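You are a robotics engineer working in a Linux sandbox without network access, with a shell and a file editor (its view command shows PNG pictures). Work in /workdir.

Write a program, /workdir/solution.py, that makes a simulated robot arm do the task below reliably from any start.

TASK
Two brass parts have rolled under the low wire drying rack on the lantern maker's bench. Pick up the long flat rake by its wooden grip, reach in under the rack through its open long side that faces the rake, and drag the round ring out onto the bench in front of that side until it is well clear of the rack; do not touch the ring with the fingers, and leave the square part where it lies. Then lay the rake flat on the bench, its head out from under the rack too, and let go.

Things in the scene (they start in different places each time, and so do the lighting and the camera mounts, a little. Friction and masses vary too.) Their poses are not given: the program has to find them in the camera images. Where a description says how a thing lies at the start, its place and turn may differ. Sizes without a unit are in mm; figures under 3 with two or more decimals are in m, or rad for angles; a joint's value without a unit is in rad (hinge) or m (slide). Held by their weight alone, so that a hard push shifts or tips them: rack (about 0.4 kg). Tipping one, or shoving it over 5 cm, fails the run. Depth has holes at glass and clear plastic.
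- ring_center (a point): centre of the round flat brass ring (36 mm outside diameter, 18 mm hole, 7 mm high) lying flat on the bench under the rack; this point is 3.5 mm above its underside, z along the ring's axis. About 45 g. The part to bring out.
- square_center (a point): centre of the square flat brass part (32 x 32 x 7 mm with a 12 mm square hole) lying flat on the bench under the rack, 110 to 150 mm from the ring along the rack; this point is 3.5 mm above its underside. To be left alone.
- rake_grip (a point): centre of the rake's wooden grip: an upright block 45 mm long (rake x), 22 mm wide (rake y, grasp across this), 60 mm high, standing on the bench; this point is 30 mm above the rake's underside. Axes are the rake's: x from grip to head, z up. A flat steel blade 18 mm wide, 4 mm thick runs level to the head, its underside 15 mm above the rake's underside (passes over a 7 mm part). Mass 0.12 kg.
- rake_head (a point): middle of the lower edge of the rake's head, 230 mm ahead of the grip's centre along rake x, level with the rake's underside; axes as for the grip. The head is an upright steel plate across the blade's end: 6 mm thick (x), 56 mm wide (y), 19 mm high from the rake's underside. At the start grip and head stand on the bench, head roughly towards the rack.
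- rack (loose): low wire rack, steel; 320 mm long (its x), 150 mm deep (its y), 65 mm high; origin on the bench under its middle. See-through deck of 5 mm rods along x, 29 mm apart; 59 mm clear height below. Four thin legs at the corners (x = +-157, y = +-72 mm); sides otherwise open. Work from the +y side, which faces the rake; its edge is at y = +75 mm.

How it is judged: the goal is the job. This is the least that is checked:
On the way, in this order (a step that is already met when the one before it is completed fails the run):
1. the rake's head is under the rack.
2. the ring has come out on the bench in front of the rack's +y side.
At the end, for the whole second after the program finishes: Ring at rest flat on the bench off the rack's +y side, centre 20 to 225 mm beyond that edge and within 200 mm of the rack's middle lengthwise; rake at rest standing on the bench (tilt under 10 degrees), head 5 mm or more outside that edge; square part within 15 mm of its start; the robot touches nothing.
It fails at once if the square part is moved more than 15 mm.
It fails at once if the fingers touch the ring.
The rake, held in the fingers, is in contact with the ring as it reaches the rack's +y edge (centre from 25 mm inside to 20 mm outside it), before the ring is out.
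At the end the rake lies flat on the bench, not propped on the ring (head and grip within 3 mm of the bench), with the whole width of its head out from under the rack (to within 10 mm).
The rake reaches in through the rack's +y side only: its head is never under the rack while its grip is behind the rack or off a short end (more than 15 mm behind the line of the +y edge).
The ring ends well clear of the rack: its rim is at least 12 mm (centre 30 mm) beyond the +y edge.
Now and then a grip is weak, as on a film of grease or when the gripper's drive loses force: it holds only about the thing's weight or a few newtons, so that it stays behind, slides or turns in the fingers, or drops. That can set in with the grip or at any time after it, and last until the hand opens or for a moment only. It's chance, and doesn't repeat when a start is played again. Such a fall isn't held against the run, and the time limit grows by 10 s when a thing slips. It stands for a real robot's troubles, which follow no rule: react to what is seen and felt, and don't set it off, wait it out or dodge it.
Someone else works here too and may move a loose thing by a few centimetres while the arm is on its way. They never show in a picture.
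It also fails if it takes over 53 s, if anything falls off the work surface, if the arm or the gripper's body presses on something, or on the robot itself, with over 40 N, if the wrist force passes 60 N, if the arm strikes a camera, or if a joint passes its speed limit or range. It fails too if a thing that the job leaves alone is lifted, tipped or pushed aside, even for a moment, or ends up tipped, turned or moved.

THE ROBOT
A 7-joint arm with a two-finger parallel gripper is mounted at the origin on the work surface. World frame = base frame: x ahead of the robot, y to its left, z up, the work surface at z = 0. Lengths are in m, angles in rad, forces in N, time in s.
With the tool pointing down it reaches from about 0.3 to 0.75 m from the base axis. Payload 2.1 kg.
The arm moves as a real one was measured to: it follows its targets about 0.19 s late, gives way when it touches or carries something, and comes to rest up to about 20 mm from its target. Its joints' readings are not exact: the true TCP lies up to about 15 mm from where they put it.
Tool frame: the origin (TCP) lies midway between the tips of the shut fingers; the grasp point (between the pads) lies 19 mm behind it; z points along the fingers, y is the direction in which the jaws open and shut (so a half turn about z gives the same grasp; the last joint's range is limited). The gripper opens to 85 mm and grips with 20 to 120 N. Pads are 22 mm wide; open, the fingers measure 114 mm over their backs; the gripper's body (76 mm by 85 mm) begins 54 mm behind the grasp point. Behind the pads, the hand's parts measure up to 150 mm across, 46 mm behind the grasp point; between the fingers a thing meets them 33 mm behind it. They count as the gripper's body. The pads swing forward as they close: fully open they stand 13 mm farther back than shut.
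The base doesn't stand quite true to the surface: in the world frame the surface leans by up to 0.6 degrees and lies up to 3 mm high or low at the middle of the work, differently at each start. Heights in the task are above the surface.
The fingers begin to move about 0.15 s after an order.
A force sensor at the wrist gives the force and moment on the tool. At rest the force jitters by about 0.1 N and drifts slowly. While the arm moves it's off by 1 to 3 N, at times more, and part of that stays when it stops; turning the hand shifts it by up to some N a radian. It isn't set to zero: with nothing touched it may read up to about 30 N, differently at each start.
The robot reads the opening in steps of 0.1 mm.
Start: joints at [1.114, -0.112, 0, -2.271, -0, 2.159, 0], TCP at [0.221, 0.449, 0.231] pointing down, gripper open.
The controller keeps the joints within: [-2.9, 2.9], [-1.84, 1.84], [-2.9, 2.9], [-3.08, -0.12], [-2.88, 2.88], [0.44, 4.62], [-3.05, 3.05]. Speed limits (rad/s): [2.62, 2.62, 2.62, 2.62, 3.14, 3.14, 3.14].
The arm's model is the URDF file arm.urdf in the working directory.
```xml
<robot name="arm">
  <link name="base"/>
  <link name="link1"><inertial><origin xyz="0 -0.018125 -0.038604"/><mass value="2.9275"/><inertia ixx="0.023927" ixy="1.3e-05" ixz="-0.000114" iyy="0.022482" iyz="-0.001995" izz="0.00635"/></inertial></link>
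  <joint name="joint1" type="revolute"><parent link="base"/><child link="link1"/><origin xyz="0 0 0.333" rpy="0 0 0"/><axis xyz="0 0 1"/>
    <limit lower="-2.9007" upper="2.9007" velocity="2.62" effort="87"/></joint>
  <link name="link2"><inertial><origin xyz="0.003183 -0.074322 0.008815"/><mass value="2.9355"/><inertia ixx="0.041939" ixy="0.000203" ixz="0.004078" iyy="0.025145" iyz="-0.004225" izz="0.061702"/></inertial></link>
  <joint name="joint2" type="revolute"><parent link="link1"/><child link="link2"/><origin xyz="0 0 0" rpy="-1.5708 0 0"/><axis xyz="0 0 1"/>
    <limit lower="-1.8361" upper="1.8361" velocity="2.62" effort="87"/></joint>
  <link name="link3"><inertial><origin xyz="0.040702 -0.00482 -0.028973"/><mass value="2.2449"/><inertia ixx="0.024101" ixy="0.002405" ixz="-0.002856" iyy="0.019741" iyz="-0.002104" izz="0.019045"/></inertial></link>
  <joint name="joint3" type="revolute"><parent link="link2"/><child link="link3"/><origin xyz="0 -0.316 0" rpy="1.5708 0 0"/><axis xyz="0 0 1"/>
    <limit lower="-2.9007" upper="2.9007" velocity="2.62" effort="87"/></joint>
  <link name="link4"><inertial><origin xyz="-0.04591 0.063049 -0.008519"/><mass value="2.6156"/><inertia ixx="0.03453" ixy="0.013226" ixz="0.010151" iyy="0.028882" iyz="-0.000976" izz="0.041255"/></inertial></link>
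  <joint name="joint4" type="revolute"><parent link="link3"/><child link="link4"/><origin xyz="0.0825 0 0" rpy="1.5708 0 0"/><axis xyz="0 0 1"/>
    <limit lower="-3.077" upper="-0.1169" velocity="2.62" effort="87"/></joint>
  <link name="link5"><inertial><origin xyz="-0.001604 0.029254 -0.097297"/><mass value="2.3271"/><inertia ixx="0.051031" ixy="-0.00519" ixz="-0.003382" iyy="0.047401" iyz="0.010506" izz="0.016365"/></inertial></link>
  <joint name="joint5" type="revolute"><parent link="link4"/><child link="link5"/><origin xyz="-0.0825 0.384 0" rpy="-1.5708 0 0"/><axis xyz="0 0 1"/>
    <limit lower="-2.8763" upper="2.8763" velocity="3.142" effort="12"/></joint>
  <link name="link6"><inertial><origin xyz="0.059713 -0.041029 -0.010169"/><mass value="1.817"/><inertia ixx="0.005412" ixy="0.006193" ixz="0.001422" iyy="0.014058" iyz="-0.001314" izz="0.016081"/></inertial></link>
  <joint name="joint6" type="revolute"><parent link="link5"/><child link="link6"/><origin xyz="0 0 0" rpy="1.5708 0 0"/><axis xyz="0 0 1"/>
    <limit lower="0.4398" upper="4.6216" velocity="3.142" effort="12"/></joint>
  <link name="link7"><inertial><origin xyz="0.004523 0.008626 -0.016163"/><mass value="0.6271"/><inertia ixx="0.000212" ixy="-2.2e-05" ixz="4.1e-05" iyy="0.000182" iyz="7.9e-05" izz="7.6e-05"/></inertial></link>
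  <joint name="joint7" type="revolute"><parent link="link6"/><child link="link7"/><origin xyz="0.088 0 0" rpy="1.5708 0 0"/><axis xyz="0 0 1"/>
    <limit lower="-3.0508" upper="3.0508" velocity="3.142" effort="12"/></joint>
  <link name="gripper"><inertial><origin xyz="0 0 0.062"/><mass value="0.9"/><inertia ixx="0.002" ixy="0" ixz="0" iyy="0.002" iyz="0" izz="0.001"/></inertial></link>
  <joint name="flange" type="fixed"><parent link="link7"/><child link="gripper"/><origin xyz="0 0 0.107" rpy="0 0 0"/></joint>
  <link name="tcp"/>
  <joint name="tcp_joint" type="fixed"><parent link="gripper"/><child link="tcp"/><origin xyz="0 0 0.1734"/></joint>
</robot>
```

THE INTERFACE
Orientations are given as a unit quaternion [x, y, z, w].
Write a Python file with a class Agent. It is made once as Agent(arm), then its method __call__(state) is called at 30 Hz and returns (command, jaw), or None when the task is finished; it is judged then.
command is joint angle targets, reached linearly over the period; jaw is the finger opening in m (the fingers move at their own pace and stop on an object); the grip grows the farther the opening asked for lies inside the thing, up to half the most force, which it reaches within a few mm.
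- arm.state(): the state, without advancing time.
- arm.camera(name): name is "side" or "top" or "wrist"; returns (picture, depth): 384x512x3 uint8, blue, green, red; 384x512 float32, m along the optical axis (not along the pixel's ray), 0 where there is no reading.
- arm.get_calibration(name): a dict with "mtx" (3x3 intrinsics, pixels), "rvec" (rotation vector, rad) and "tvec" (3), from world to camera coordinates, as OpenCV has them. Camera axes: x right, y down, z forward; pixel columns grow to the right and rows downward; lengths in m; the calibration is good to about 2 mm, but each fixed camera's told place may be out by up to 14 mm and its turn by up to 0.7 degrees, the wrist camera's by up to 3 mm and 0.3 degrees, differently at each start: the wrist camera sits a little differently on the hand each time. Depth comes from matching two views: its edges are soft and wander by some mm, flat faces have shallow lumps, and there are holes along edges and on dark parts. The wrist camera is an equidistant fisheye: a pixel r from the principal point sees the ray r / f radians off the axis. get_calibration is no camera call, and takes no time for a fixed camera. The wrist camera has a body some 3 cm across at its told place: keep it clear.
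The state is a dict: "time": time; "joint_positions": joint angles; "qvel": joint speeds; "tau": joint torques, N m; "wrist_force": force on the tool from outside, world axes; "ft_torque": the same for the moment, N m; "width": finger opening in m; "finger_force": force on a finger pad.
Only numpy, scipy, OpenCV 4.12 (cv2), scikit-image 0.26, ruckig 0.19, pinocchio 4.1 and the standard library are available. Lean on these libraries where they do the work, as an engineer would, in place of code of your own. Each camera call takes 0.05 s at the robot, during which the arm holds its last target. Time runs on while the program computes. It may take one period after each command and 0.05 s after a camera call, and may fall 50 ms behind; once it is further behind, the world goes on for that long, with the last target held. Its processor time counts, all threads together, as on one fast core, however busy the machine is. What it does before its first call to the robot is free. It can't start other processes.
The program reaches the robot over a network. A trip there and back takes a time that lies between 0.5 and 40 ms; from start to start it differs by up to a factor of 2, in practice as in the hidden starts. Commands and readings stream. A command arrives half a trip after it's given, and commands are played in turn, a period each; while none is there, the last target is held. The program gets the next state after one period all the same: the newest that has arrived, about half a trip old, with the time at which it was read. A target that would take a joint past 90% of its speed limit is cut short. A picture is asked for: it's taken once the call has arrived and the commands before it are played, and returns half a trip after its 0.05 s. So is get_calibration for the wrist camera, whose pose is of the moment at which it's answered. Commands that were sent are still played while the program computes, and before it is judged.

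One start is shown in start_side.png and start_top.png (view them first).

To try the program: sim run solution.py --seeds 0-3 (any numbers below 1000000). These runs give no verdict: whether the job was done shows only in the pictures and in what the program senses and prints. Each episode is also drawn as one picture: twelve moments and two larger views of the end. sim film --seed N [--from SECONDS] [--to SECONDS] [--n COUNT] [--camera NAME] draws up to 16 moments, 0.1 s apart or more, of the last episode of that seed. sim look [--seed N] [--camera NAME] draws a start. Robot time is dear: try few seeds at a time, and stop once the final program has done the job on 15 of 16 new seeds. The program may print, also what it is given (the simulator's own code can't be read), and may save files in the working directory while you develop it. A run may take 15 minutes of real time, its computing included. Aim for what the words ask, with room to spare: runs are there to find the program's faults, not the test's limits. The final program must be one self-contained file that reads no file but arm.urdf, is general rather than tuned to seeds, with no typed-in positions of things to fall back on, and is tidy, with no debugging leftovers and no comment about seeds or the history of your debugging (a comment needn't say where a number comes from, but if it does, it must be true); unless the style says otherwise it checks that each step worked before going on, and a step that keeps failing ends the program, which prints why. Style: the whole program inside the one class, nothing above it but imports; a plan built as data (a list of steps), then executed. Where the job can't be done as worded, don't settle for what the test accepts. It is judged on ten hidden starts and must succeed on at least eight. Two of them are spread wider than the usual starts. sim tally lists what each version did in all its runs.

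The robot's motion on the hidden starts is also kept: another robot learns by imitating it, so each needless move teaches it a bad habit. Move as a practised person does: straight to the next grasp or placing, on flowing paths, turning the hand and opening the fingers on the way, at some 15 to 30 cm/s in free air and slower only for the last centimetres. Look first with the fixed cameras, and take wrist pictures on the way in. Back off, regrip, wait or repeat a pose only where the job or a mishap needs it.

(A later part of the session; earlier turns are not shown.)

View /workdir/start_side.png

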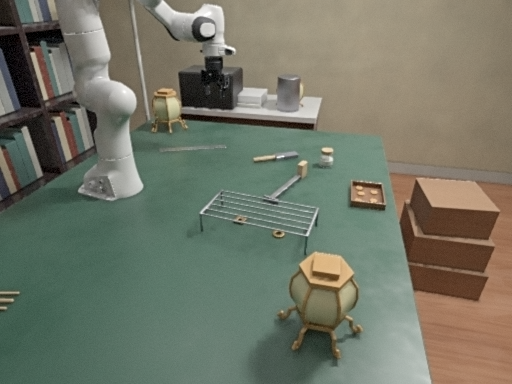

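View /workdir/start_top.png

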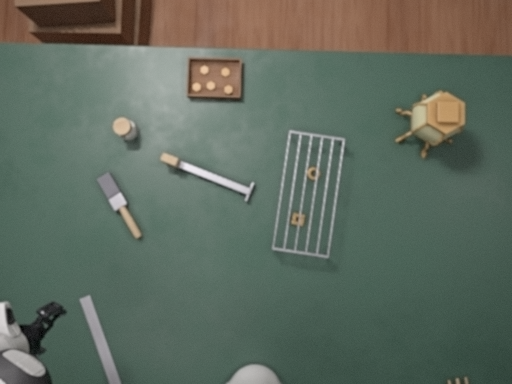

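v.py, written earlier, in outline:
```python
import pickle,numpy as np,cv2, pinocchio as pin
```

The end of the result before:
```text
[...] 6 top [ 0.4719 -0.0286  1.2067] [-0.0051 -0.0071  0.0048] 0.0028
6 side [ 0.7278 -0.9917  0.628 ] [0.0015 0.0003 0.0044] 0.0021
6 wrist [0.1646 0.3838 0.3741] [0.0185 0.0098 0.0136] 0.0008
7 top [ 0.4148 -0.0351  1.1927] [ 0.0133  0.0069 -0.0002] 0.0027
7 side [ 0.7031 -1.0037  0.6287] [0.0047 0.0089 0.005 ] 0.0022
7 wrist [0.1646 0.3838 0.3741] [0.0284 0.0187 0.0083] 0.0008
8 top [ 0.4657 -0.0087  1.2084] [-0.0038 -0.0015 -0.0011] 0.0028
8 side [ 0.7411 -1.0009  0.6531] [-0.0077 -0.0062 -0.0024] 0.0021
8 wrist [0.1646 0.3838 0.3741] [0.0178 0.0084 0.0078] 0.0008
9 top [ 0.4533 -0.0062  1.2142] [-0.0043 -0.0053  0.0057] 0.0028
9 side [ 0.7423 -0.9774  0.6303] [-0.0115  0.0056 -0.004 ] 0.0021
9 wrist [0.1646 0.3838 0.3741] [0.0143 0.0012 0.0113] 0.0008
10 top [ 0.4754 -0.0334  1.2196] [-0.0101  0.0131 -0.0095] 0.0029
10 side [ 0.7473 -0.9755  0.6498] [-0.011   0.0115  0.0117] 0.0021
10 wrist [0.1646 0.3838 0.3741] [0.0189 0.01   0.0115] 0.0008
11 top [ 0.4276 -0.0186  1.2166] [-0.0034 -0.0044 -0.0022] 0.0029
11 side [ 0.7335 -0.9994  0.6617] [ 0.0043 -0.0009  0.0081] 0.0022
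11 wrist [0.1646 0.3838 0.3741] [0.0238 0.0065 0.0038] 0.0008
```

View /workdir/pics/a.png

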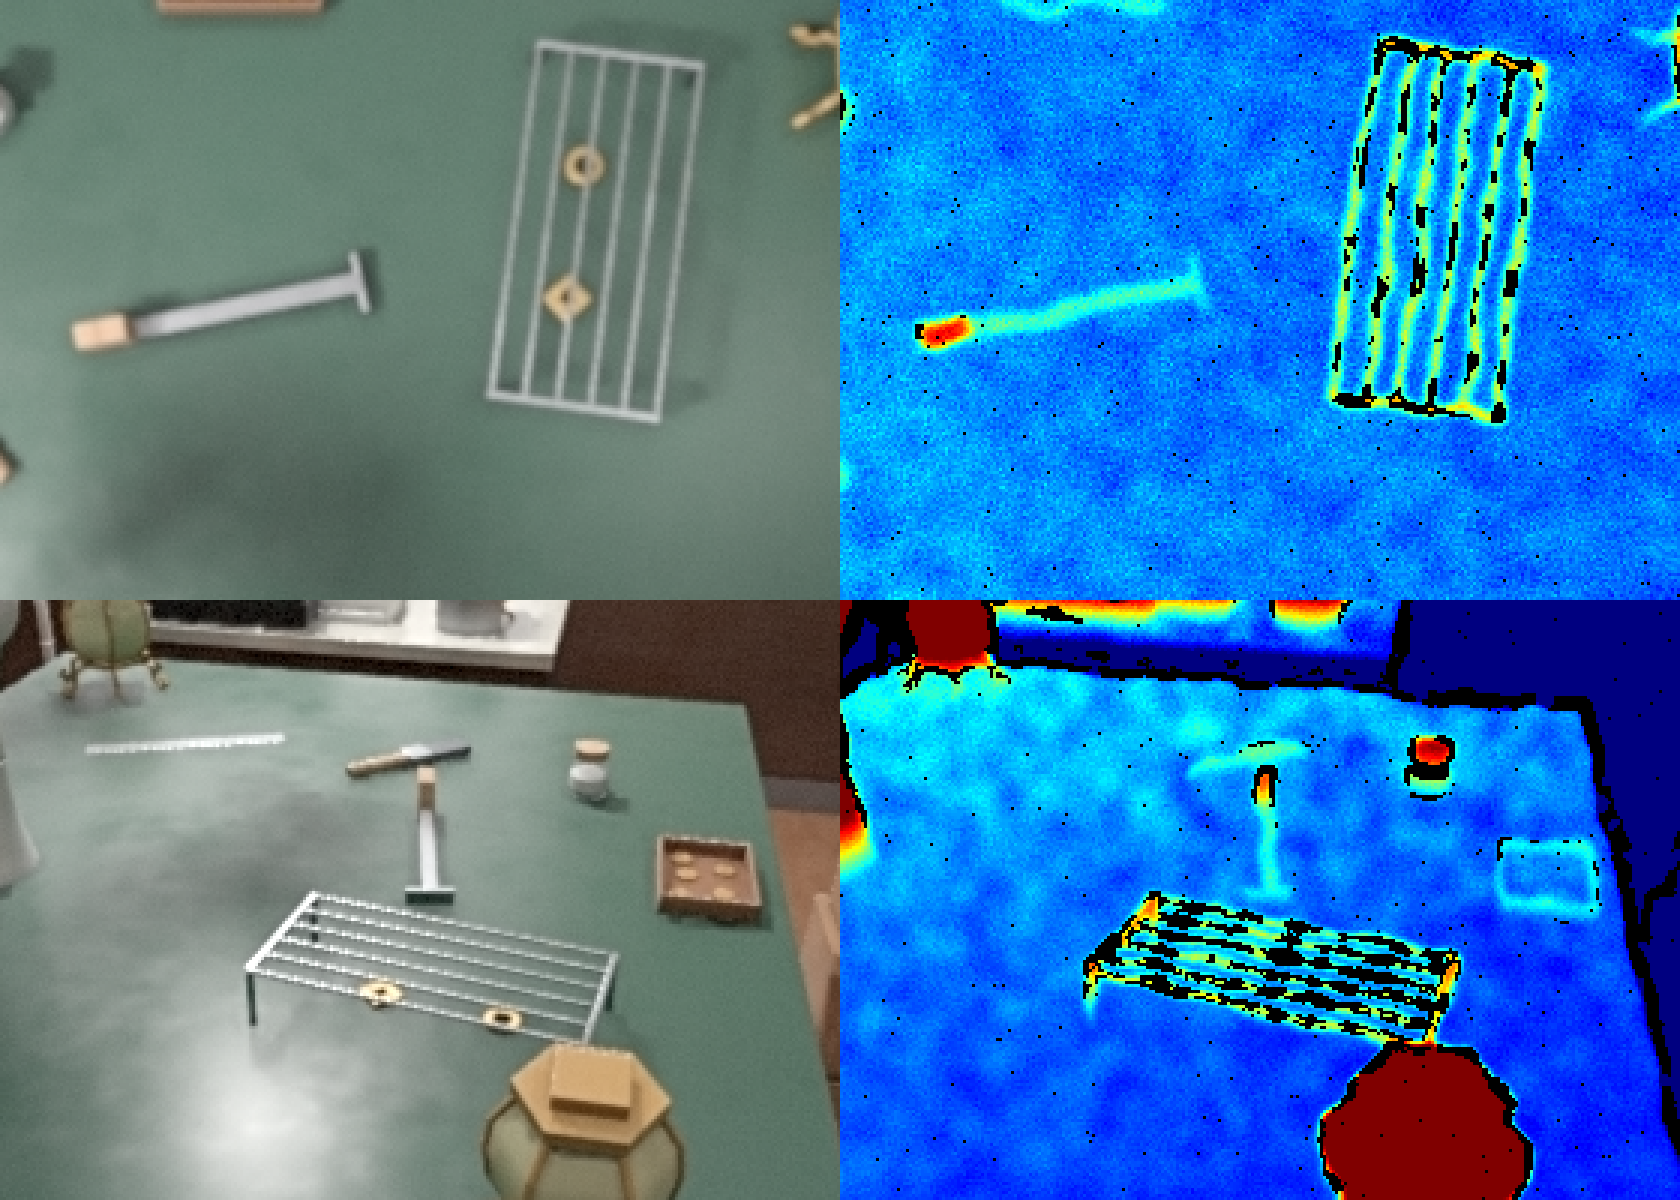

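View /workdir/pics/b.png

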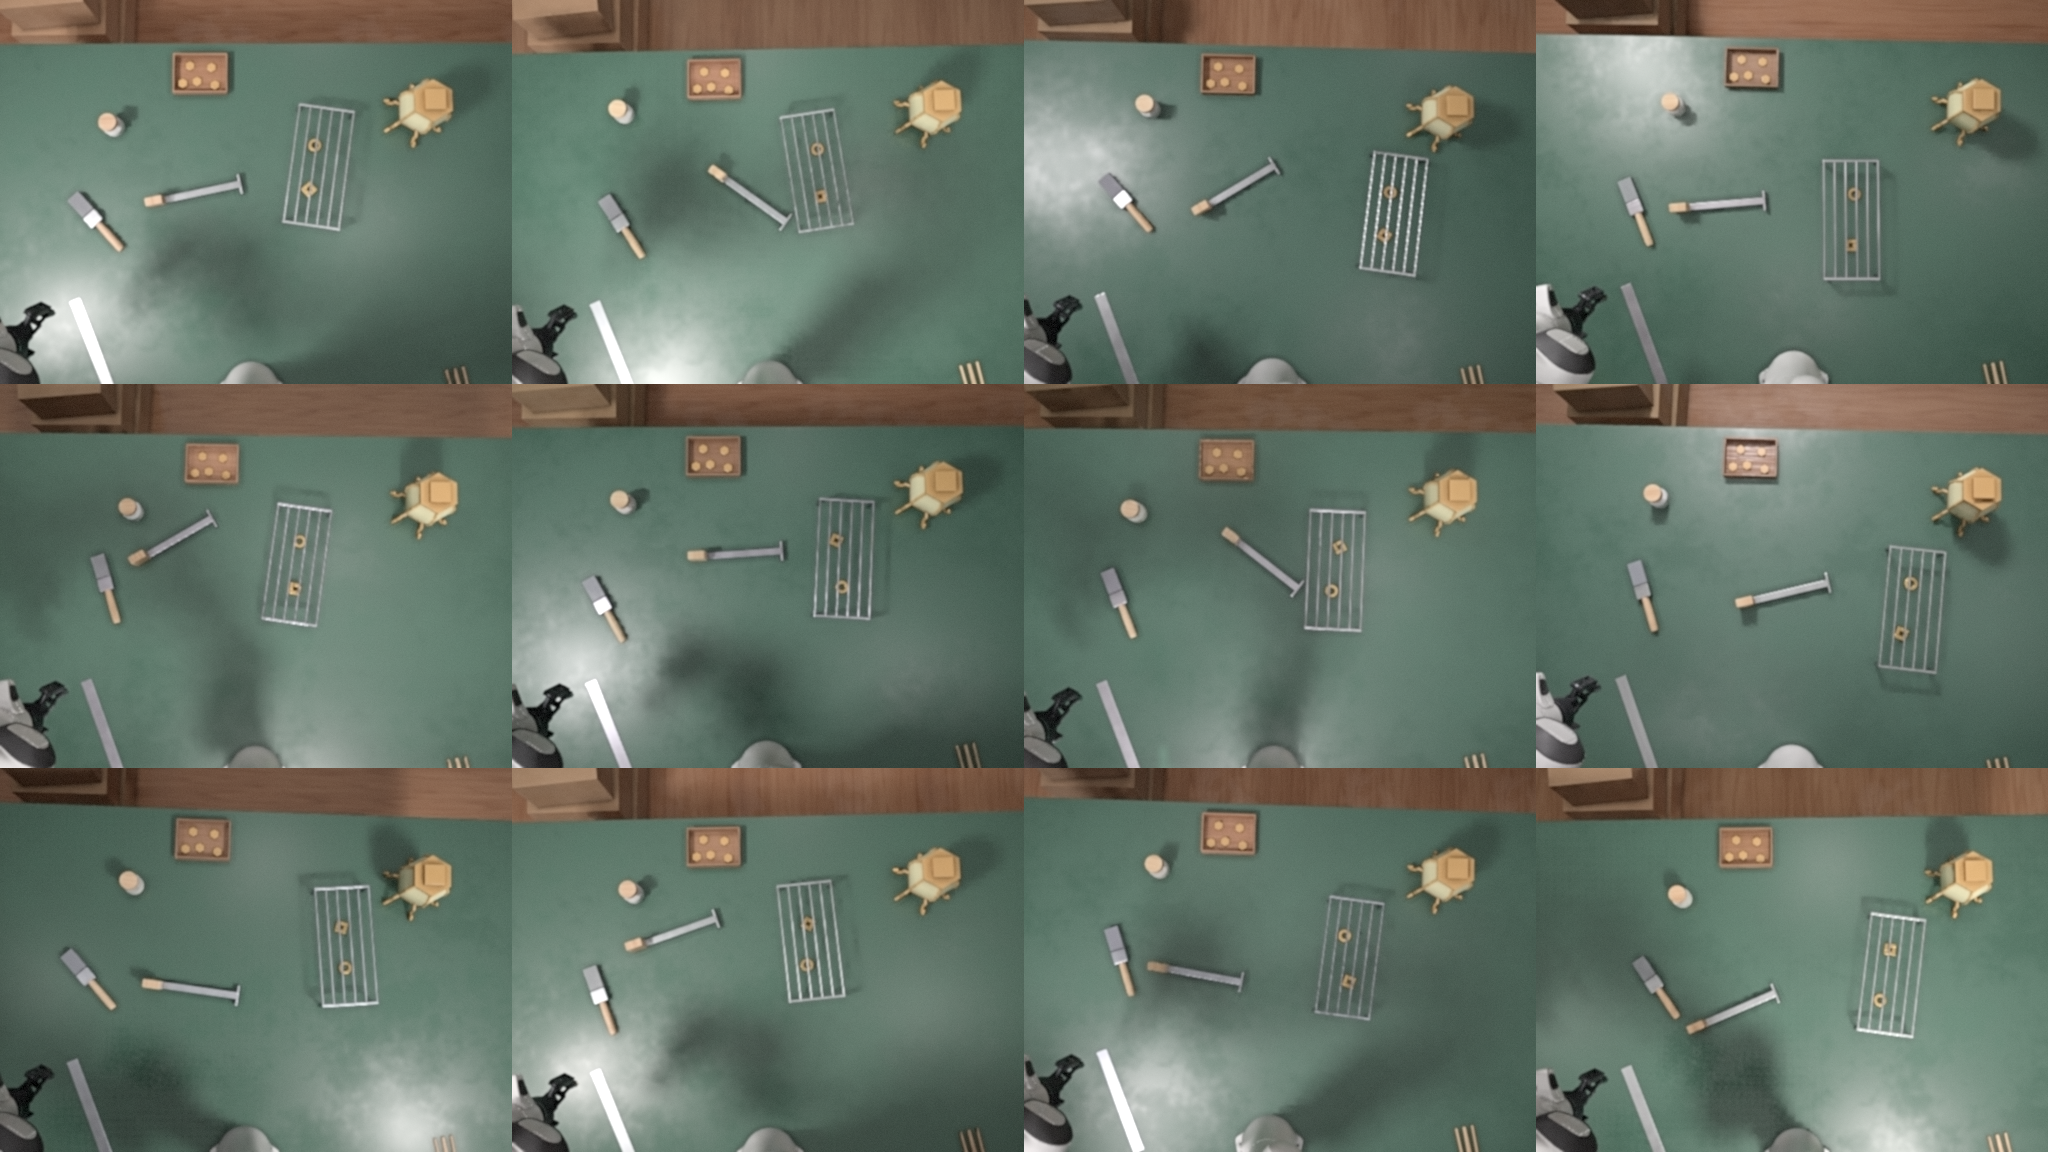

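```bash
cd /workdir; cat > v2.py <<'E'
from v import *
o=[]
for i in (0,1,2):
    d=pickle.load(open(f'data/s{i}.pkl','rb'))
    P=cloud(d['wrist'][1],d['wrist_c'],True);h=cv2.applyColorMap(np.clip((P[...,2]+.005)/.03*255,0,255).astype('u1'),cv2.COLORMAP_JET);h[d['wrist'][1]==0]=0
    im=d['wrist'][0].astype('f4');f=np.clip(128+(im[...,2]-im[...,1])*2.5,0,255).astype('u1')
    o.append(np.hstack([d['wrist'][0],h,cv2.cvtColor(f,8)]))
cv2.imwrite('pics/a.png',np.vstack(o))
o=[]
for i in (2,3,5,6,9,10):
    d=pickle.load(open(f'data/s{i}.pkl','rb'))
    im0=d['top'][0][100:290,60:420];im=im0.astype('f4');B,G,R=cv2.split(im)
    f=lambda x:cv2.cvtColor(np.clip(x,0,255).astype('u1'),8)
    o.append(np.hstack([im0,f(128+(R+B-2*G)*2.5),f(128+(R-B)*2)]))
    print(np.std(d['top'][0].astype('f4')-d['top2'][0]),np.median(abs(d['top'][1]-d['top2'][1])))
cv2.imwrite('pics/b.png',cv2.resize(np.vstack(o),None,fx=1.7,fy=1.7))
E
python v2.py
```

View /workdir/pics/a.png

View /workdir/pics/b.png

```text
2.2646322 0.0027382374
2.1815352 0.0027252436
2.2996826 0.0027233362
2.2568164 0.0027136803
2.1597412 0.002737224
2.2365158 0.0027573109
```

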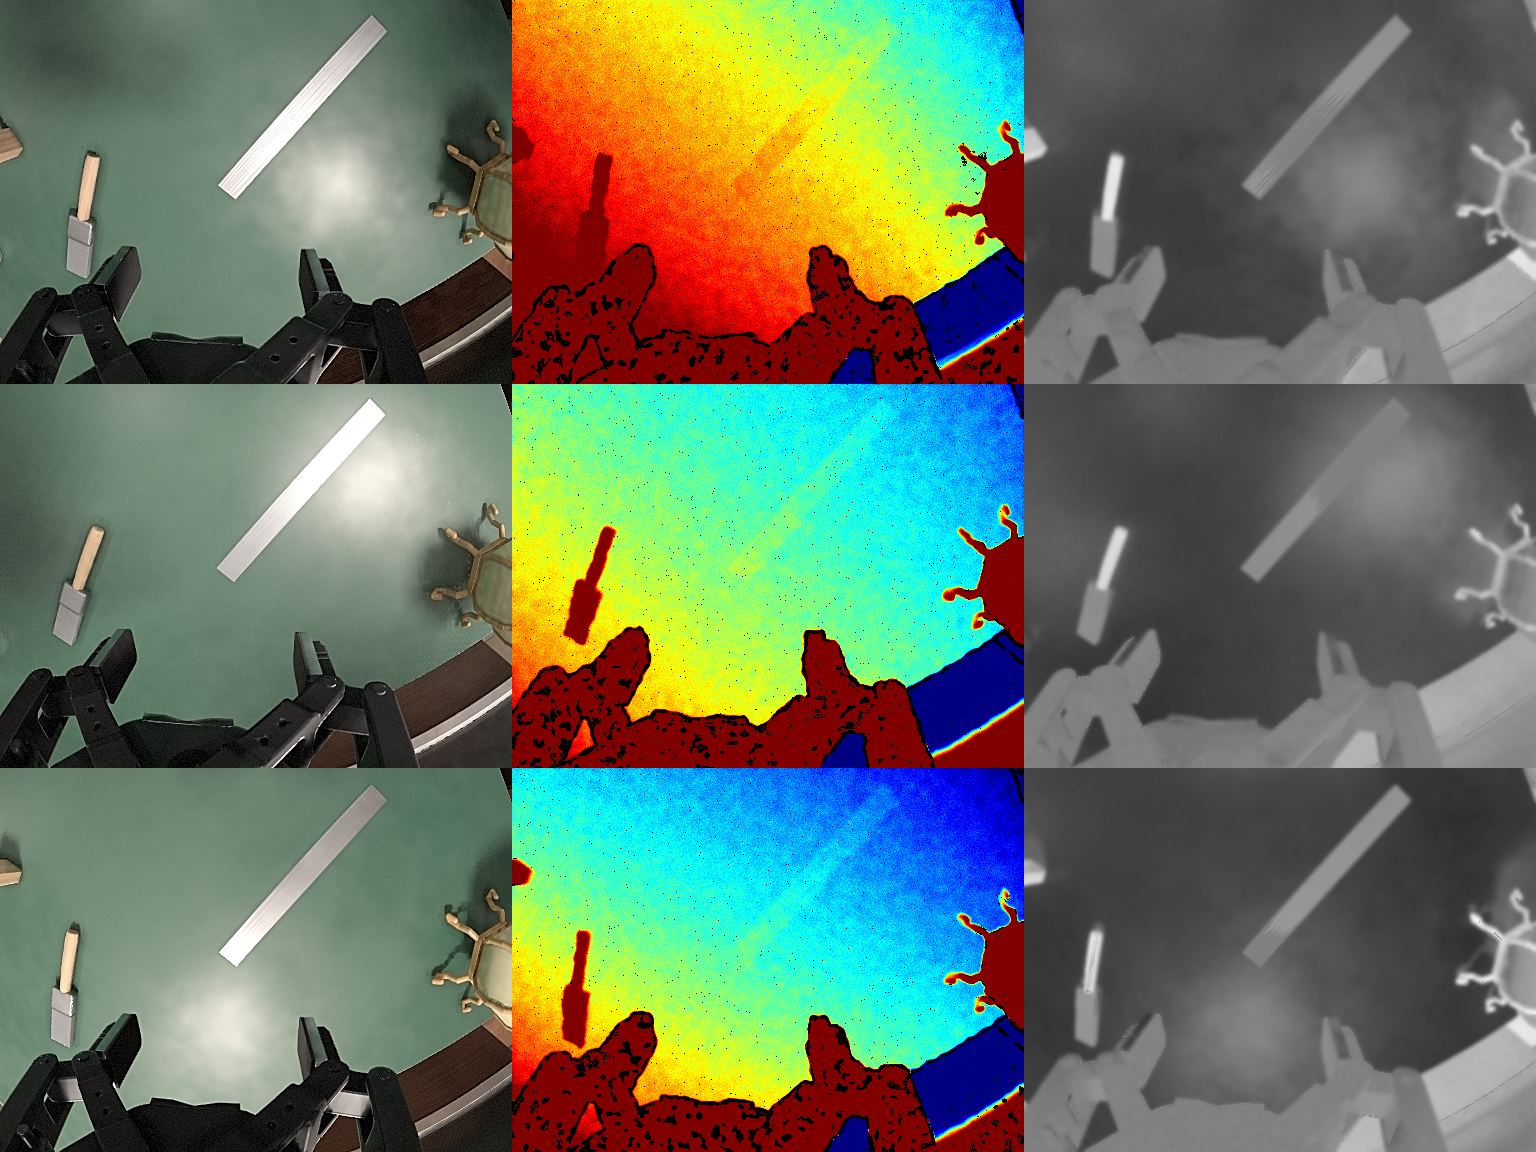

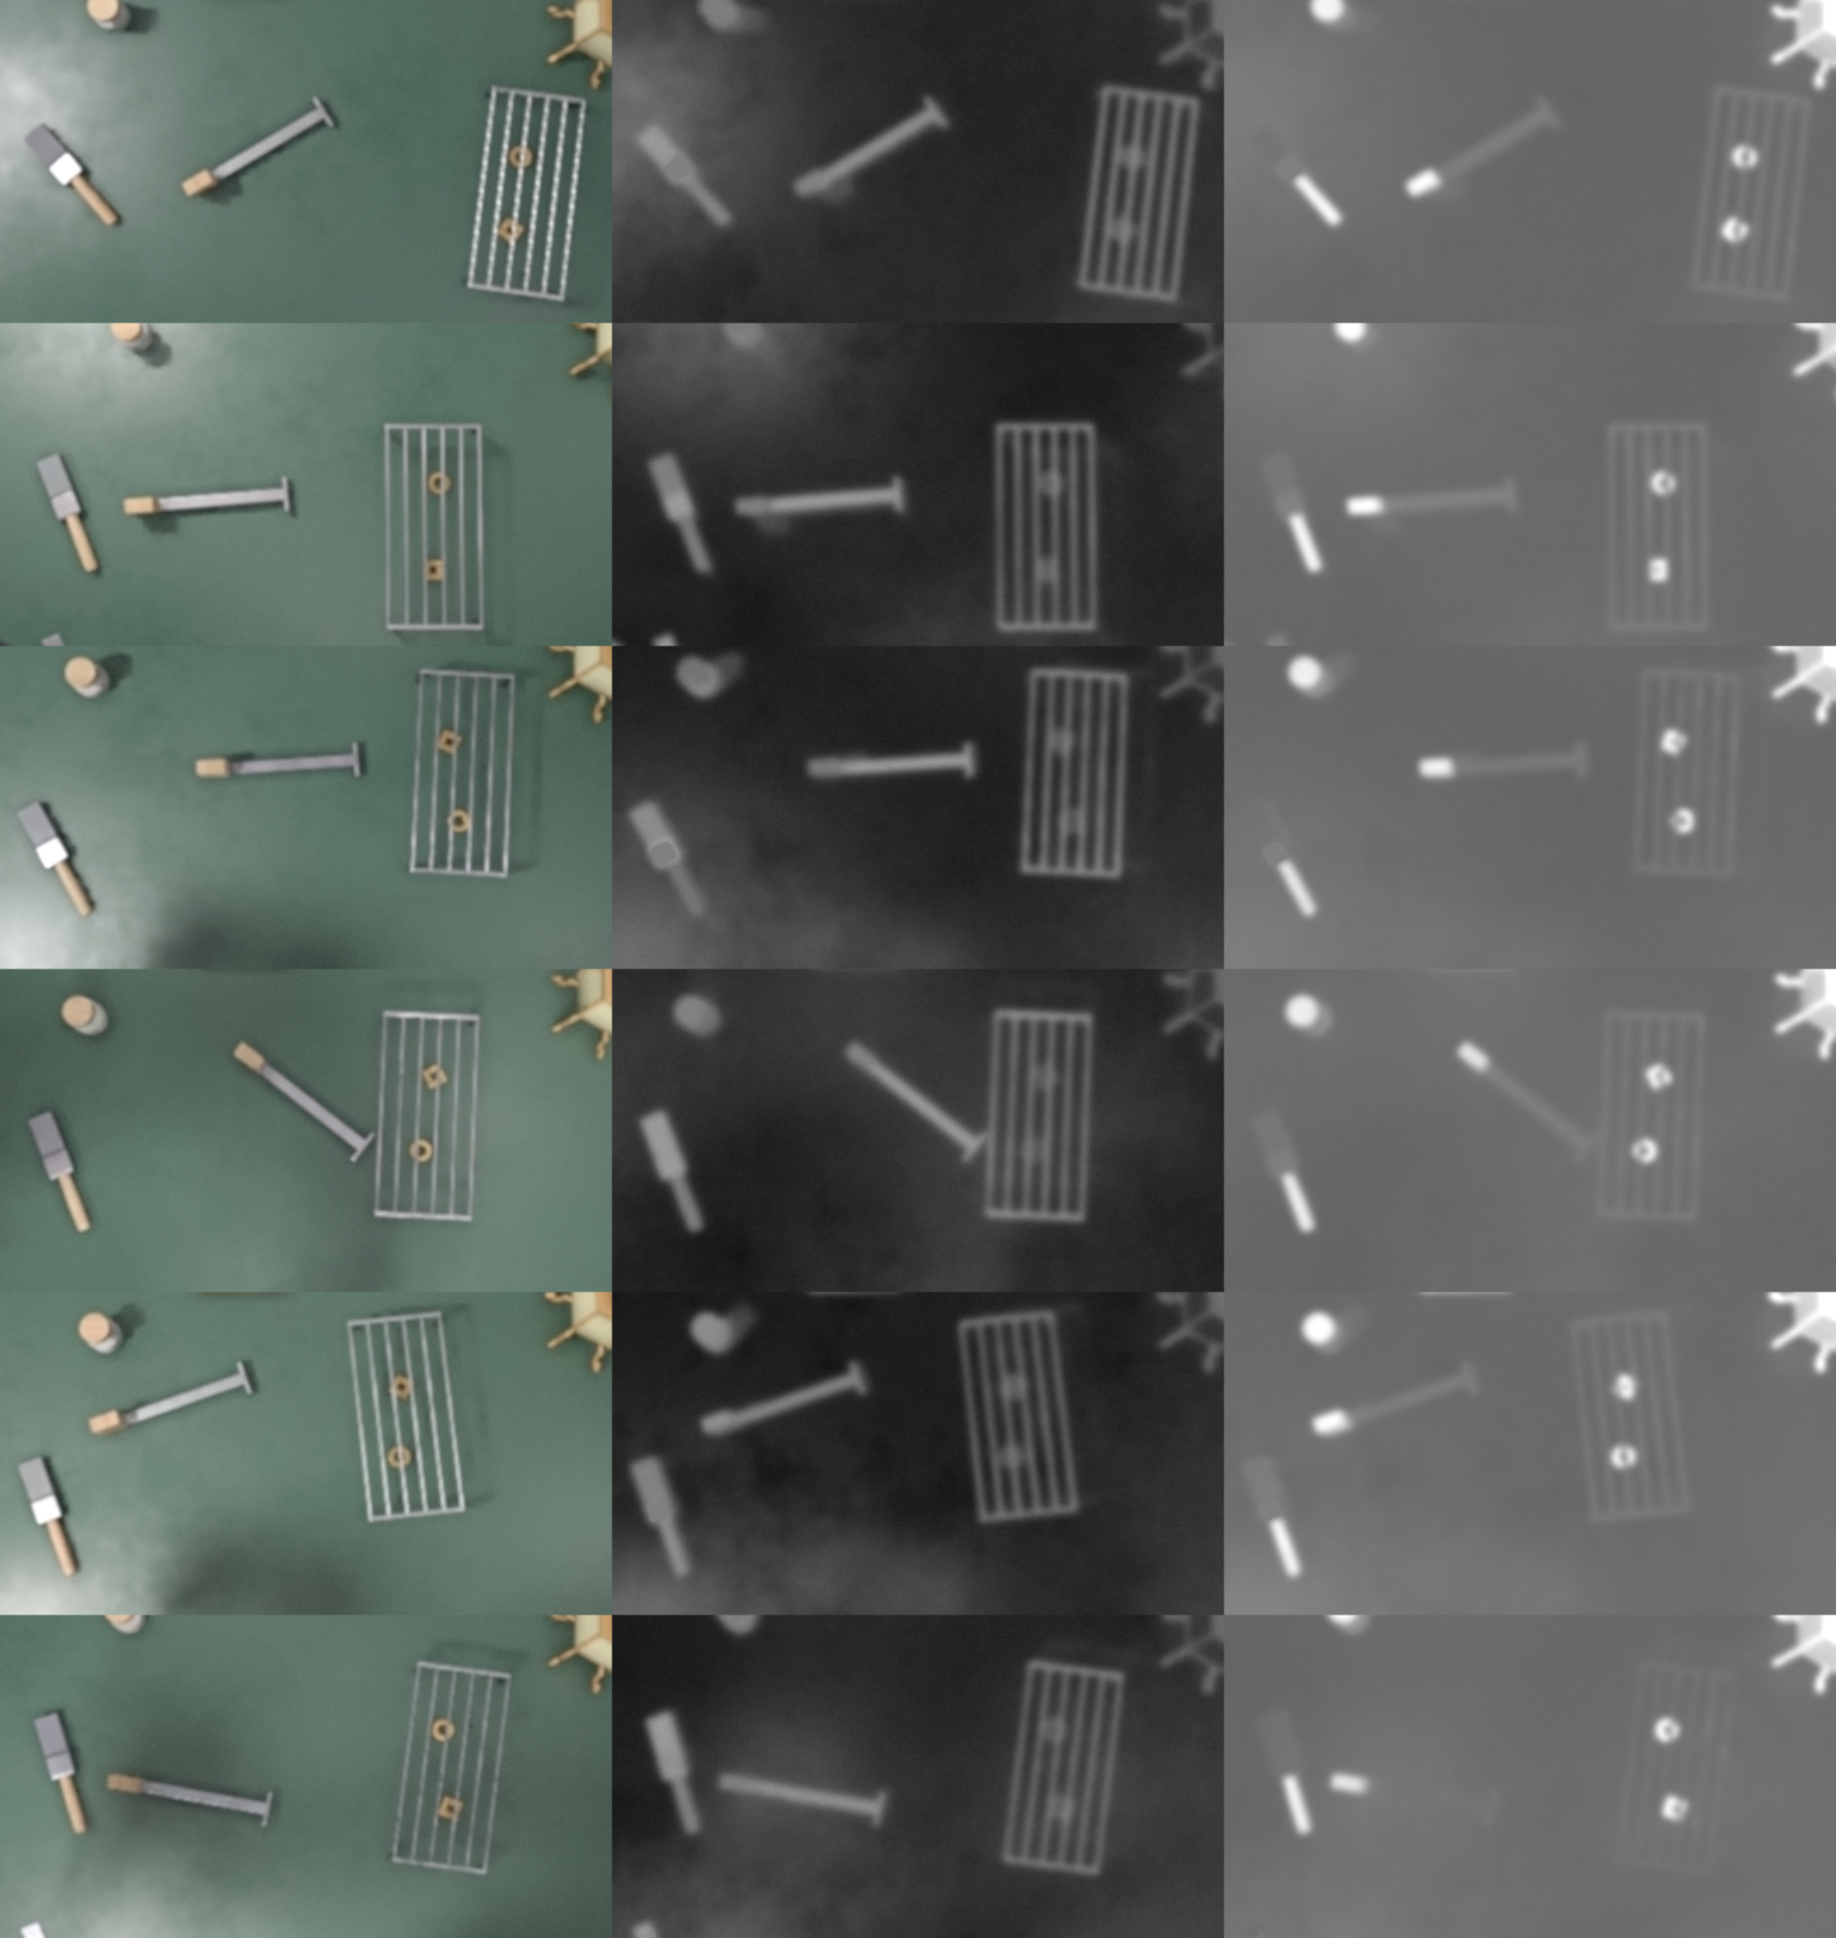

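```bash
cd /workdir; cat > perc.py <<'E'
from types import SimpleNamespace
import cv2, numpy as np, pinocchio as pin
class P:
    def __init__(self):
        self.rays={}
        self.rack_model = self.make_rack_model()
        self.rake_model = self.make_rake_model()

    @staticmethod
    def bar(start, end, z, count, beside):
        """Sample points and weights that score a bar against the bench on both its sides."""
        line = np.linspace(start, end, count)
        along = (line[-1] - line[0]) / np.linalg.norm(line[-1] - line[0])
        side = beside * np.array([-along[1], along[0]])
        xy = np.vstack([line, line + side, line - side])
        return np.c_[xy, np.full(len(xy), z), np.repeat([1, -0.5, -0.5], count)]

    def make_rack_model(self):
        rods = [self.bar((-0.14, y), (0.14, y), 0.0625, 8, 0.012) for y in np.linspace(-0.0725, 0.0725, 6)]
        ends = [self.bar((x, -0.058), (x, 0.058), 0.0625, 9, 0.012) for x in (-0.157, 0.157)]
        return np.vstack(rods + ends)

    def make_rake_model(self):
        blade = [self.bar((0.05, y), (0.21, y), 0.019, 12, 0.02) for y in (-0.005, 0.005)]
        head = [self.bar((0.23, s * 0.015), (0.23, s * 0.026), 0.016, 5, 0.011) for s in (-1, 1)]
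        return np.vstack(blade + head)

    def make_view(self, name, picture, depth, mtx, pose):
        if name not in self.rays:
            v, u = np.mgrid[:depth.shape[0], :depth.shape[1]]
            x, y = (u - mtx[0, 2]) / mtx[0, 0], (v - mtx[1, 2]) / mtx[1, 1]
            r = np.hypot(x, y) + 1e-9
            stretch = np.tan(r) / r if name == "wrist" else 1
            self.rays[name] = np.dstack([x * stretch, y * stretch, np.ones_like(x)]).astype(np.float32)
        blue, green, red = cv2.split(picture.astype(np.float32))
        view = SimpleNamespace(mtx=mtx, pose=pose, rays=self.rays[name], depth=depth, red=red,
                               pale=red + blue - 2 * green, warm=red - blue)
        return view

    @staticmethod
    def cloud(view, step=1):
        points = view.rays[::step, ::step] * view.depth[::step, ::step, None]
        return cv2.transform(points, view.pose.homogeneous[:3])

    def bench_frame(self, view, centre):
        points = self.cloud(view, 6)[view.depth[::6, ::6] > 0].astype(float)
        points = points[(np.abs(points[:, 2]) < 0.05) & (np.linalg.norm(points[:, :2] - centre, axis=1) < 0.4)]
        rows = np.c_[points[:, :2] - centre, np.ones(len(points))]
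        error = points[:, 2] - np.median(points[:, 2])
        for _ in range(5):
            near = np.abs(error) < 3 * np.median(np.abs(error))
            plane = np.linalg.lstsq(rows[near], points[near, 2], rcond=None)[0]
            error = points[:, 2] - rows @ plane
        turn = pin.exp3(np.array([plane[1], -plane[0], 0]))
        return pin.SE3(turn, np.r_[centre, plane[2]] - turn @ np.r_[centre, 0])

    @staticmethod
    def sample(view, image, x, y, z):
        matrix = (view.mtx @ view.pose.inverse().homogeneous[:3]).astype(np.float32)
        x, y, z = (np.asarray(a, np.float32) for a in (x, y, z))
        u, v, w = (m[0] * x + m[1] * y + (m[2] * z + m[3]) for m in matrix)
        return cv2.remap(image, u / w, v / w, cv2.INTER_LINEAR, borderMode=cv2.BORDER_REPLICATE)

    def fit(self, view, model, guess, reach, steps):
        """Best (x, y, yaw) of a model within reach of a guess, and its contrast."""
        px, py, pz, weight = model.T.astype(np.float32)
        pose, reach = np.array(guess, float), np.array(reach, float)
        steps=np.array(steps)
        for _ in range(4):
            grid = np.meshgrid(*[np.linspace(-r, r, 2 * n + 1) for r, n in zip(reach, steps)])
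            poses = pose + np.stack(grid, -1).reshape(-1, 3)
            x, y, yaw = poses.T.astype(np.float32)[..., None]
            cos, sin = np.cos(yaw), np.sin(yaw)
            values = self.sample(view, view.pale, x + cos * px - sin * py, y + sin * px + cos * py, pz)
            score = values @ weight / weight[weight > 0].sum()
            pose, reach, steps = poses[score.argmax()], reach / steps, (2, 2, 2)
        return pose, score.max()

    @staticmethod
    def to_plane(view, pixels, z):
        rays = np.c_[pixels, np.ones(len(pixels))] @ np.linalg.inv(view.mtx).T @ view.pose.rotation.T
        eye = view.pose.translation
        return (eye + rays * ((z - eye[2]) / rays[:, 2:]))[:, :2]

    def find_rack(self, view):
        height = self.cloud(view)[..., 2]
        seen = view.depth > 0
        disc = lambda size: cv2.getStructuringElement(cv2.MORPH_ELLIPSE, (size, size))
        tall = cv2.dilate((seen & (height > 0.09)).astype(np.uint8), disc(9))
        raised = (((height > 0.018) | ~seen) & (tall == 0)).astype(np.uint8)
        raised = cv2.medianBlur(raised, 3)
        deck = cv2.morphologyEx(cv2.morphologyEx(raised, cv2.MORPH_CLOSE, disc(13)), cv2.MORPH_OPEN, disc(31))
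        found = []
        for outline in cv2.findContours(deck, cv2.RETR_EXTERNAL, cv2.CHAIN_APPROX_SIMPLE)[0]:
            centre, size, angle = cv2.minAreaRect(self.to_plane(view, outline[:, 0], 0.0625).astype(np.float32))
            if 0.25 < max(size) < 0.42 and 0.11 < min(size) < 0.23:
                yaw = np.radians(angle + 90 * (size[1] > size[0]))
                found.append(self.fit(view, self.rack_model, (*centre, yaw), (0.04, 0.04, 0.15), (8, 8, 4)))
                print('   coarse',centre,size,yaw)
        return max(found, key=lambda f: f[1])

    def warm_spots(self, view):
        """Outline pixels of small wood or brass coloured patches."""
        warm = cv2.morphologyEx(view.warm, cv2.MORPH_TOPHAT, np.ones((25, 25), np.uint8))
        mask = cv2.morphologyEx((warm > 22).astype(np.uint8), cv2.MORPH_CLOSE, np.ones((5, 5), np.uint8))
        outlines = cv2.findContours(mask, cv2.RETR_EXTERNAL, cv2.CHAIN_APPROX_NONE)[0]
        return [o[:, 0] for o in outlines if 30 < cv2.contourArea(o) < 450]

    def find_rake(self, view):
        height = self.cloud(view)[..., 2] * (view.depth > 0)
        found = []
        for outline in self.warm_spots(view):
            u, v, w, h = cv2.boundingRect(outline)
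            if 0.035 < np.percentile(height[v:v + h, u:u + w], 90) < 0.1:
                centre = cv2.minAreaRect(self.to_plane(view, outline, 0.05).astype(np.float32))[0]
                pose, _ = self.fit(view, self.rake_model, (*centre, 0), (1e-4, 1e-4, np.pi), (1, 1, 90))
                found.append(self.fit(view, self.rake_model, pose, (0.012, 0.012, 0.06), (3, 3, 3)))
                print('   rake',np.round(centre,4),found[-1])
        return max(found, key=lambda f: f[1])

    def roundness(self, view, centre, yaw):
        along, across = np.meshgrid(np.arange(-54, 55, 1.5) * 1e-3, np.arange(-30, 31, 1.5) * 1e-3)
        cos, sin = np.cos(yaw), np.sin(yaw)
        out=[]
        for image in (view.red,view.warm,view.red+view.warm):
            patch = self.sample(view, image, centre[0] + cos * along - sin * across, centre[1] + sin * along + cos * across, 0.006)
            patch -= np.median(patch[:, np.abs(along[0]) > 0.028], axis=1, keepdims=True)
            patch = patch[:, np.abs(along[0]) < 0.031]
            x, y = np.meshgrid(*[np.arange(-24, 24.1, 0.5)] * 2)
            shapes = [(np.hypot(x, y) < 18) & (np.hypot(x, y) > 9)]
            for a in np.radians(np.arange(0, 90, 10)):
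                r = np.maximum(abs(x * np.cos(a) + y * np.sin(a)), abs(y * np.cos(a) - x * np.sin(a)))
                shapes.append((r < 16) & (r > 6))
            sc = [cv2.matchTemplate(patch, cv2.GaussianBlur(s.astype(np.float32), (0, 0), 4)[::3, ::3].copy(), cv2.TM_CCOEFF_NORMED).max() for s in shapes]
            out.append((round(float(sc[0]),3),round(float(sc[0]-max(sc[1:])),3)))
        return out
if __name__=='__main__':
    import pickle,time
    np.set_printoptions(precision=4,suppress=True);cv2.setNumThreads(1)
    p=P()
    for i in range(12):
        d=pickle.load(open(f'data/s{i}.pkl','rb'));c=d['top_c']
        t=[time.process_time()]
        v=p.make_view('top',*d['top'],c['mtx'],pin.SE3(cv2.Rodrigues(c['rvec'])[0],c['tvec']).inverse())
        v.pose=p.bench_frame(v,np.array([.5,0])).inverse()*v.pose;t.append(time.process_time())
        rack=p.find_rack(v);t.append(time.process_time())
        rake=p.find_rake(v);t.append(time.process_time())
        print(i,rack,rake,np.diff(t))
        for o in p.warm_spots(v):
            c=np.array(cv2.minEnclosingCircle(p.to_plane(v,o,.005).astype('f4'))[0]);y=rack[0][2]
            l=np.array([[np.cos(y),np.sin(y)],[-np.sin(y),np.cos(y)]])@(c-rack[0][:2])
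            if abs(l[0])<.16 and abs(l[1])<.075: print('     part',c,l,cv2.contourArea(o),p.roundness(v,c,y))
E
OMP_NUM_THREADS=1 python perc.py
```

```text
   coarse (0.5994154214859009, -0.17983120679855347) (0.15998061001300812, 0.32940998673439026) 3.005791278545873
   rake [0.5134 0.2566] (array([ 0.5147,  0.2565, -1.3776]), np.float32(24.794247))
   rake [ 0.6806 -0.4498] (array([ 0.6933, -0.4476,  1.2499]), np.float32(5.7874827))
   rake [0.7263 0.3818] (array([ 0.7423,  0.3717, -1.1609]), np.float32(6.342989))
0 (array([ 0.5988, -0.1805,  2.987 ]), np.float32(14.694854)) (array([ 0.5147,  0.2565, -1.3776]), np.float32(24.794247)) [0.0204 0.0179 0.013 ]
     part [ 0.5421 -0.1588] [ 0.0593 -0.0127] 191.0 [(0.831, -0.059), (0.751, -0.075), (0.818, -0.065)]
     part [ 0.6647 -0.1771] [-0.0646 -0.0135] 173.5 [(0.913, 0.055), (0.794, -0.036), (0.892, 0.022)]
   coarse (0.5771507024765015, -0.12041084468364716) (0.3231639266014099, 0.16066347062587738) 0.13819171192507748
   rake [0.5742 0.1472] (array([ 0.5768,  0.149 , -2.2103]), np.float32(20.117819))
   rake [ 0.6628 -0.4261] (array([ 0.6481, -0.4273, -0.6904]), np.float32(2.6501465))
   rake [0.7551 0.4185] (array([ 0.7406,  0.4172, -0.4242]), np.float32(2.7648926))
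1 (array([ 0.5753, -0.1204,  0.1335]), np.float32(11.285948)) (array([ 0.5768,  0.149 , -2.2103]), np.float32(20.117819)) [0.0032 0.0189 0.0147]
     part [ 0.5081 -0.1378] [-0.0689 -0.0083] 133.0 [(0.795, -0.083), (0.657, -0.111), (0.758, -0.093)]
     part [ 0.642  -0.1302] [ 0.0649 -0.0186] 150.0 [(0.936, 0.038), (0.818, -0.04), (0.914, 0.008)]
   coarse (0.48228323459625244, -0.31801825761795044) (0.15839770436286926, 0.32451993227005005) 3.011206150832277
   rake [0.4917 0.2014] (array([ 0.49  ,  0.2022, -1.0073]), np.float32(21.775362))
   rake [0.7713 0.3616] (array([ 0.7888,  0.3453, -1.3778]), np.float32(6.3855267))
2 (array([ 0.4842, -0.3168,  3.0159]), np.float32(15.211995)) (array([ 0.49  ,  0.2022, -1.0073]), np.float32(21.775362)) [0.0022 0.0193 0.0098]
     part [ 0.4225 -0.3046] [ 0.0627 -0.0043] 167.0 [(0.804, -0.054), (0.721, -0.067), (0.793, -0.058)]
     part [ 0.5441 -0.3212] [-0.0601 -0.0032] 159.5 [(0.827, 0.039), (0.773, -0.026), (0.832, 0.016)]
   coarse (0.44013309478759766, -0.15417265892028809) (0.3200082778930664, 0.16006219387054443) 0.025720660005173965
   rake [0.4602 0.3118] (array([ 0.4602,  0.312 , -1.4661]), np.float32(25.05417))
   rake [ 0.7681 -0.39  ] (array([ 0.7674, -0.3843,  2.4697]), np.float32(2.6983283))
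   rake [0.75   0.3478] (array([ 0.7683,  0.3325, -1.3067]), np.float32(4.8877525))
3 (array([ 0.4389, -0.1535,  0.0257]), np.float32(15.219172)) (array([ 0.4602,  0.312 , -1.4661]), np.float32(25.05417)) [0.0027 0.0153 0.0133]
     part [ 0.3666 -0.1628] [-0.0725 -0.0074] 136.5 [(0.78, -0.093), (0.656, -0.107), (0.75, -0.1)]
     part [ 0.5086 -0.1664] [ 0.0694 -0.0147] 150.5 [(0.885, 0.039), (0.767, -0.041), (0.864, 0.008)]
   coarse (0.5583069324493408, -0.10306372493505478) (0.16042597591876984, 0.32746872305870056) 3.0113777915645326
   rake [0.5742 0.3338] (array([ 0.5756,  0.3354, -1.0354]), np.float32(23.693518))
   rake [ 0.6631 -0.4489] (array([ 0.6467, -0.4486, -0.6555]), np.float32(2.7783635))
   rake [0.7191 0.3677] (array([ 0.7334,  0.3759, -1.2007]), np.float32(4.3670297))
4 (array([ 0.5583, -0.1018,  3.0067]), np.float32(16.685814)) (array([ 0.5756,  0.3354, -1.0354]), np.float32(23.693518)) [0.0023 0.0144 0.0131]
     part [ 0.4958 -0.0969] [0.0625 0.0035] 158.0 [(0.777, -0.059), (0.67, -0.098), (0.755, -0.079)]
     part [ 0.6296 -0.1142] [-0.0723  0.0026] 137.0 [(0.883, 0.01), (0.721, -0.066), (0.844, -0.015)]
   coarse (0.557410717010498, -0.2148003876209259) (0.1577983796596527, 0.33105015754699707) 3.089176450172908
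   rake [0.5773 0.1813] (array([ 0.5787,  0.1806, -1.5259]), np.float32(27.984375))
   rake [ 0.6707 -0.451 ] (array([ 0.6879, -0.4473,  1.3735]), np.float32(8.328369))
   rake [0.7313 0.388 ] (array([0.7303, 0.4012, 0.0778]), np.float32(3.442541))
5 (array([ 0.5612, -0.2142,  3.0657]), np.float32(16.276508)) (array([ 0.5787,  0.1806, -1.5259]), np.float32(27.984375)) [0.0022 0.0153 0.0126]
     part [ 0.4863 -0.2173] [0.0744 0.0088] 147.0 [(0.787, 0.012), (0.733, -0.065), (0.796, -0.017)]
     part [ 0.6178 -0.2036] [-0.0556 -0.0148] 152.5 [(0.788, -0.081), (0.693, -0.099), (0.771, -0.091)]
   coarse (0.5474138259887695, -0.1661253273487091) (0.15715664625167847, 0.32348474860191345) 3.1044499453406216
   rake [0.6367 0.116 ] (array([ 0.6373,  0.1171, -2.2184]), np.float32(21.50313))
   rake [ 0.6728 -0.452 ] (array([ 0.6551, -0.4497,  1.5771]), np.float32(3.6088724))
   rake [0.7057 0.3906] (array([0.6909, 0.4051, 2.885 ]), np.float32(4.53586))
6 (array([ 0.5487, -0.1649,  3.1091]), np.float32(14.425382)) (array([ 0.6373,  0.1171, -2.2184]), np.float32(21.50313)) [0.0018 0.0152 0.0128]
     part [ 0.4931 -0.1619] [ 0.0557 -0.0011] 150.5 [(0.88, 0.03), (0.779, -0.044), (0.871, 0.005)]
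     part [ 0.616  -0.1832] [-0.0679  0.0161] 157.5 [(0.843, -0.056), (0.761, -0.079), (0.835, -0.067)]
   coarse (0.44892895221710205, -0.3119847774505615) (0.15975922346115112, 0.32581862807273865) 3.058696172022788
   rake [0.4511 0.1321] (array([ 0.4515,  0.1338, -1.3096]), np.float32(20.210852))
   rake [ 0.6704 -0.4461] (array([ 0.6559, -0.4491,  2.3966]), np.float32(3.8581111))
   rake [0.7383 0.3971] (array([0.754 , 0.379 , 2.8677]), np.float32(4.690272))
7 (array([ 0.4464, -0.3095,  3.0634]), np.float32(12.767867)) (array([ 0.4515,  0.1338, -1.3096]), np.float32(20.210852)) [0.0023 0.0155 0.0152]
     part [ 0.3794 -0.2939] [ 0.068  -0.0103] 180.5 [(0.821, -0.068), (0.707, -0.093), (0.798, -0.08)]
     part [ 0.5177 -0.3187] [-0.0718  0.0036] 174.0 [(0.899, 0.039), (0.82, -0.033), (0.895, 0.014)]
   coarse (0.5692711472511292, -0.26833945512771606) (0.3321976065635681, 0.15872009098529816) 0.09074604068909473
   rake [0.4556 0.252 ] (array([ 0.4566,  0.2542, -1.6911]), np.float32(26.521599))
   rake [0.7332 0.3248] (array([ 0.7504,  0.3299, -1.1989]), np.float32(4.9002037))
8 (array([ 0.5686, -0.2658,  0.0814]), np.float32(15.411658)) (array([ 0.4566,  0.2542, -1.6911]), np.float32(26.521599)) [0.0023 0.0137 0.0094]
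     part [ 0.5117 -0.278 ] [-0.0577 -0.0075] 150.0 [(0.859, 0.014), (0.776, -0.053), (0.85, -0.011)]
     part [ 0.6266 -0.2647] [ 0.0579 -0.0036] 162.5 [(0.833, -0.069), (0.745, -0.086), (0.816, -0.078)]
   coarse (0.592570960521698, -0.11762862652540207) (0.32684096693992615, 0.1613929718732834) 0.055767383852207864
   rake [0.5943 0.3572] (array([ 0.5958,  0.359 , -1.2579]), np.float32(22.60745))
   rake [ 0.6856 -0.441 ] (array([ 0.6768, -0.4578,  0.6179]), np.float32(2.7690144))
   rake [0.7471 0.3765] (array([ 0.7531,  0.3784, -1.1994]), np.float32(5.7141542))
9 (array([ 0.5913, -0.117 ,  0.0745]), np.float32(13.833407)) (array([ 0.5958,  0.359 , -1.2579]), np.float32(22.60745)) [0.0024 0.0149 0.0129]
     part [ 0.5291 -0.1104] [-0.0615  0.0113] 158.0 [(0.897, 0.036), (0.789, -0.034), (0.873, 0.012)]
     part [ 0.6454 -0.1174] [ 0.0539 -0.0045] 146.0 [(0.795, -0.102), (0.649, -0.119), (0.756, -0.113)]
   coarse (0.5128465890884399, -0.2051219940185547) (0.16060365736484528, 0.3317439556121826) 3.036565969154502
   rake [0.4772 0.3218] (array([ 0.4768,  0.3212, -1.7316]), np.float32(17.11206))
   rake [0.7603 0.3407] (array([ 0.7764,  0.3469, -1.3516]), np.float32(7.1824303))
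10 (array([ 0.5147, -0.2032,  3.0319]), np.float32(12.028031)) (array([ 0.4768,  0.3212, -1.7316]), np.float32(17.11206)) [0.0022 0.0152 0.0093]
     part [ 0.4482 -0.2108] [0.0653 0.0148] 156.5 [(0.799, -0.075), (0.709, -0.084), (0.784, -0.081)]
     part [ 0.5793 -0.1958] [-0.0634 -0.0145] 156.0 [(0.909, 0.041), (0.794, -0.044), (0.892, 0.009)]
   coarse (0.47500187158584595, -0.26085343956947327) (0.15800556540489197, 0.3296331465244293) 3.0130850109813276
   rake [0.3373 0.2662] (array([ 0.3361,  0.269 , -1.165 ]), np.float32(23.609518))
   rake [ 0.6946 -0.3953] (array([ 0.6817, -0.378 ,  2.9748]), np.float32(6.8846364))
   rake [0.6984 0.3239] (array([ 0.7171,  0.3333, -1.1204]), np.float32(4.6804056))
11 (array([ 0.475 , -0.259 ,  3.0037]), np.float32(16.024347)) (array([ 0.3361,  0.269 , -1.165 ]), np.float32(23.609518)) [0.0023 0.0145 0.013 ]
     part [ 0.405  -0.2357] [ 0.0726 -0.0135] 173.0 [(0.843, 0.015), (0.752, -0.065), (0.833, -0.017)]
     part [ 0.5483 -0.2684] [-0.0739 -0.0007] 194.0 [(0.825, -0.088), (0.762, -0.092), (0.82, -0.09)]
```

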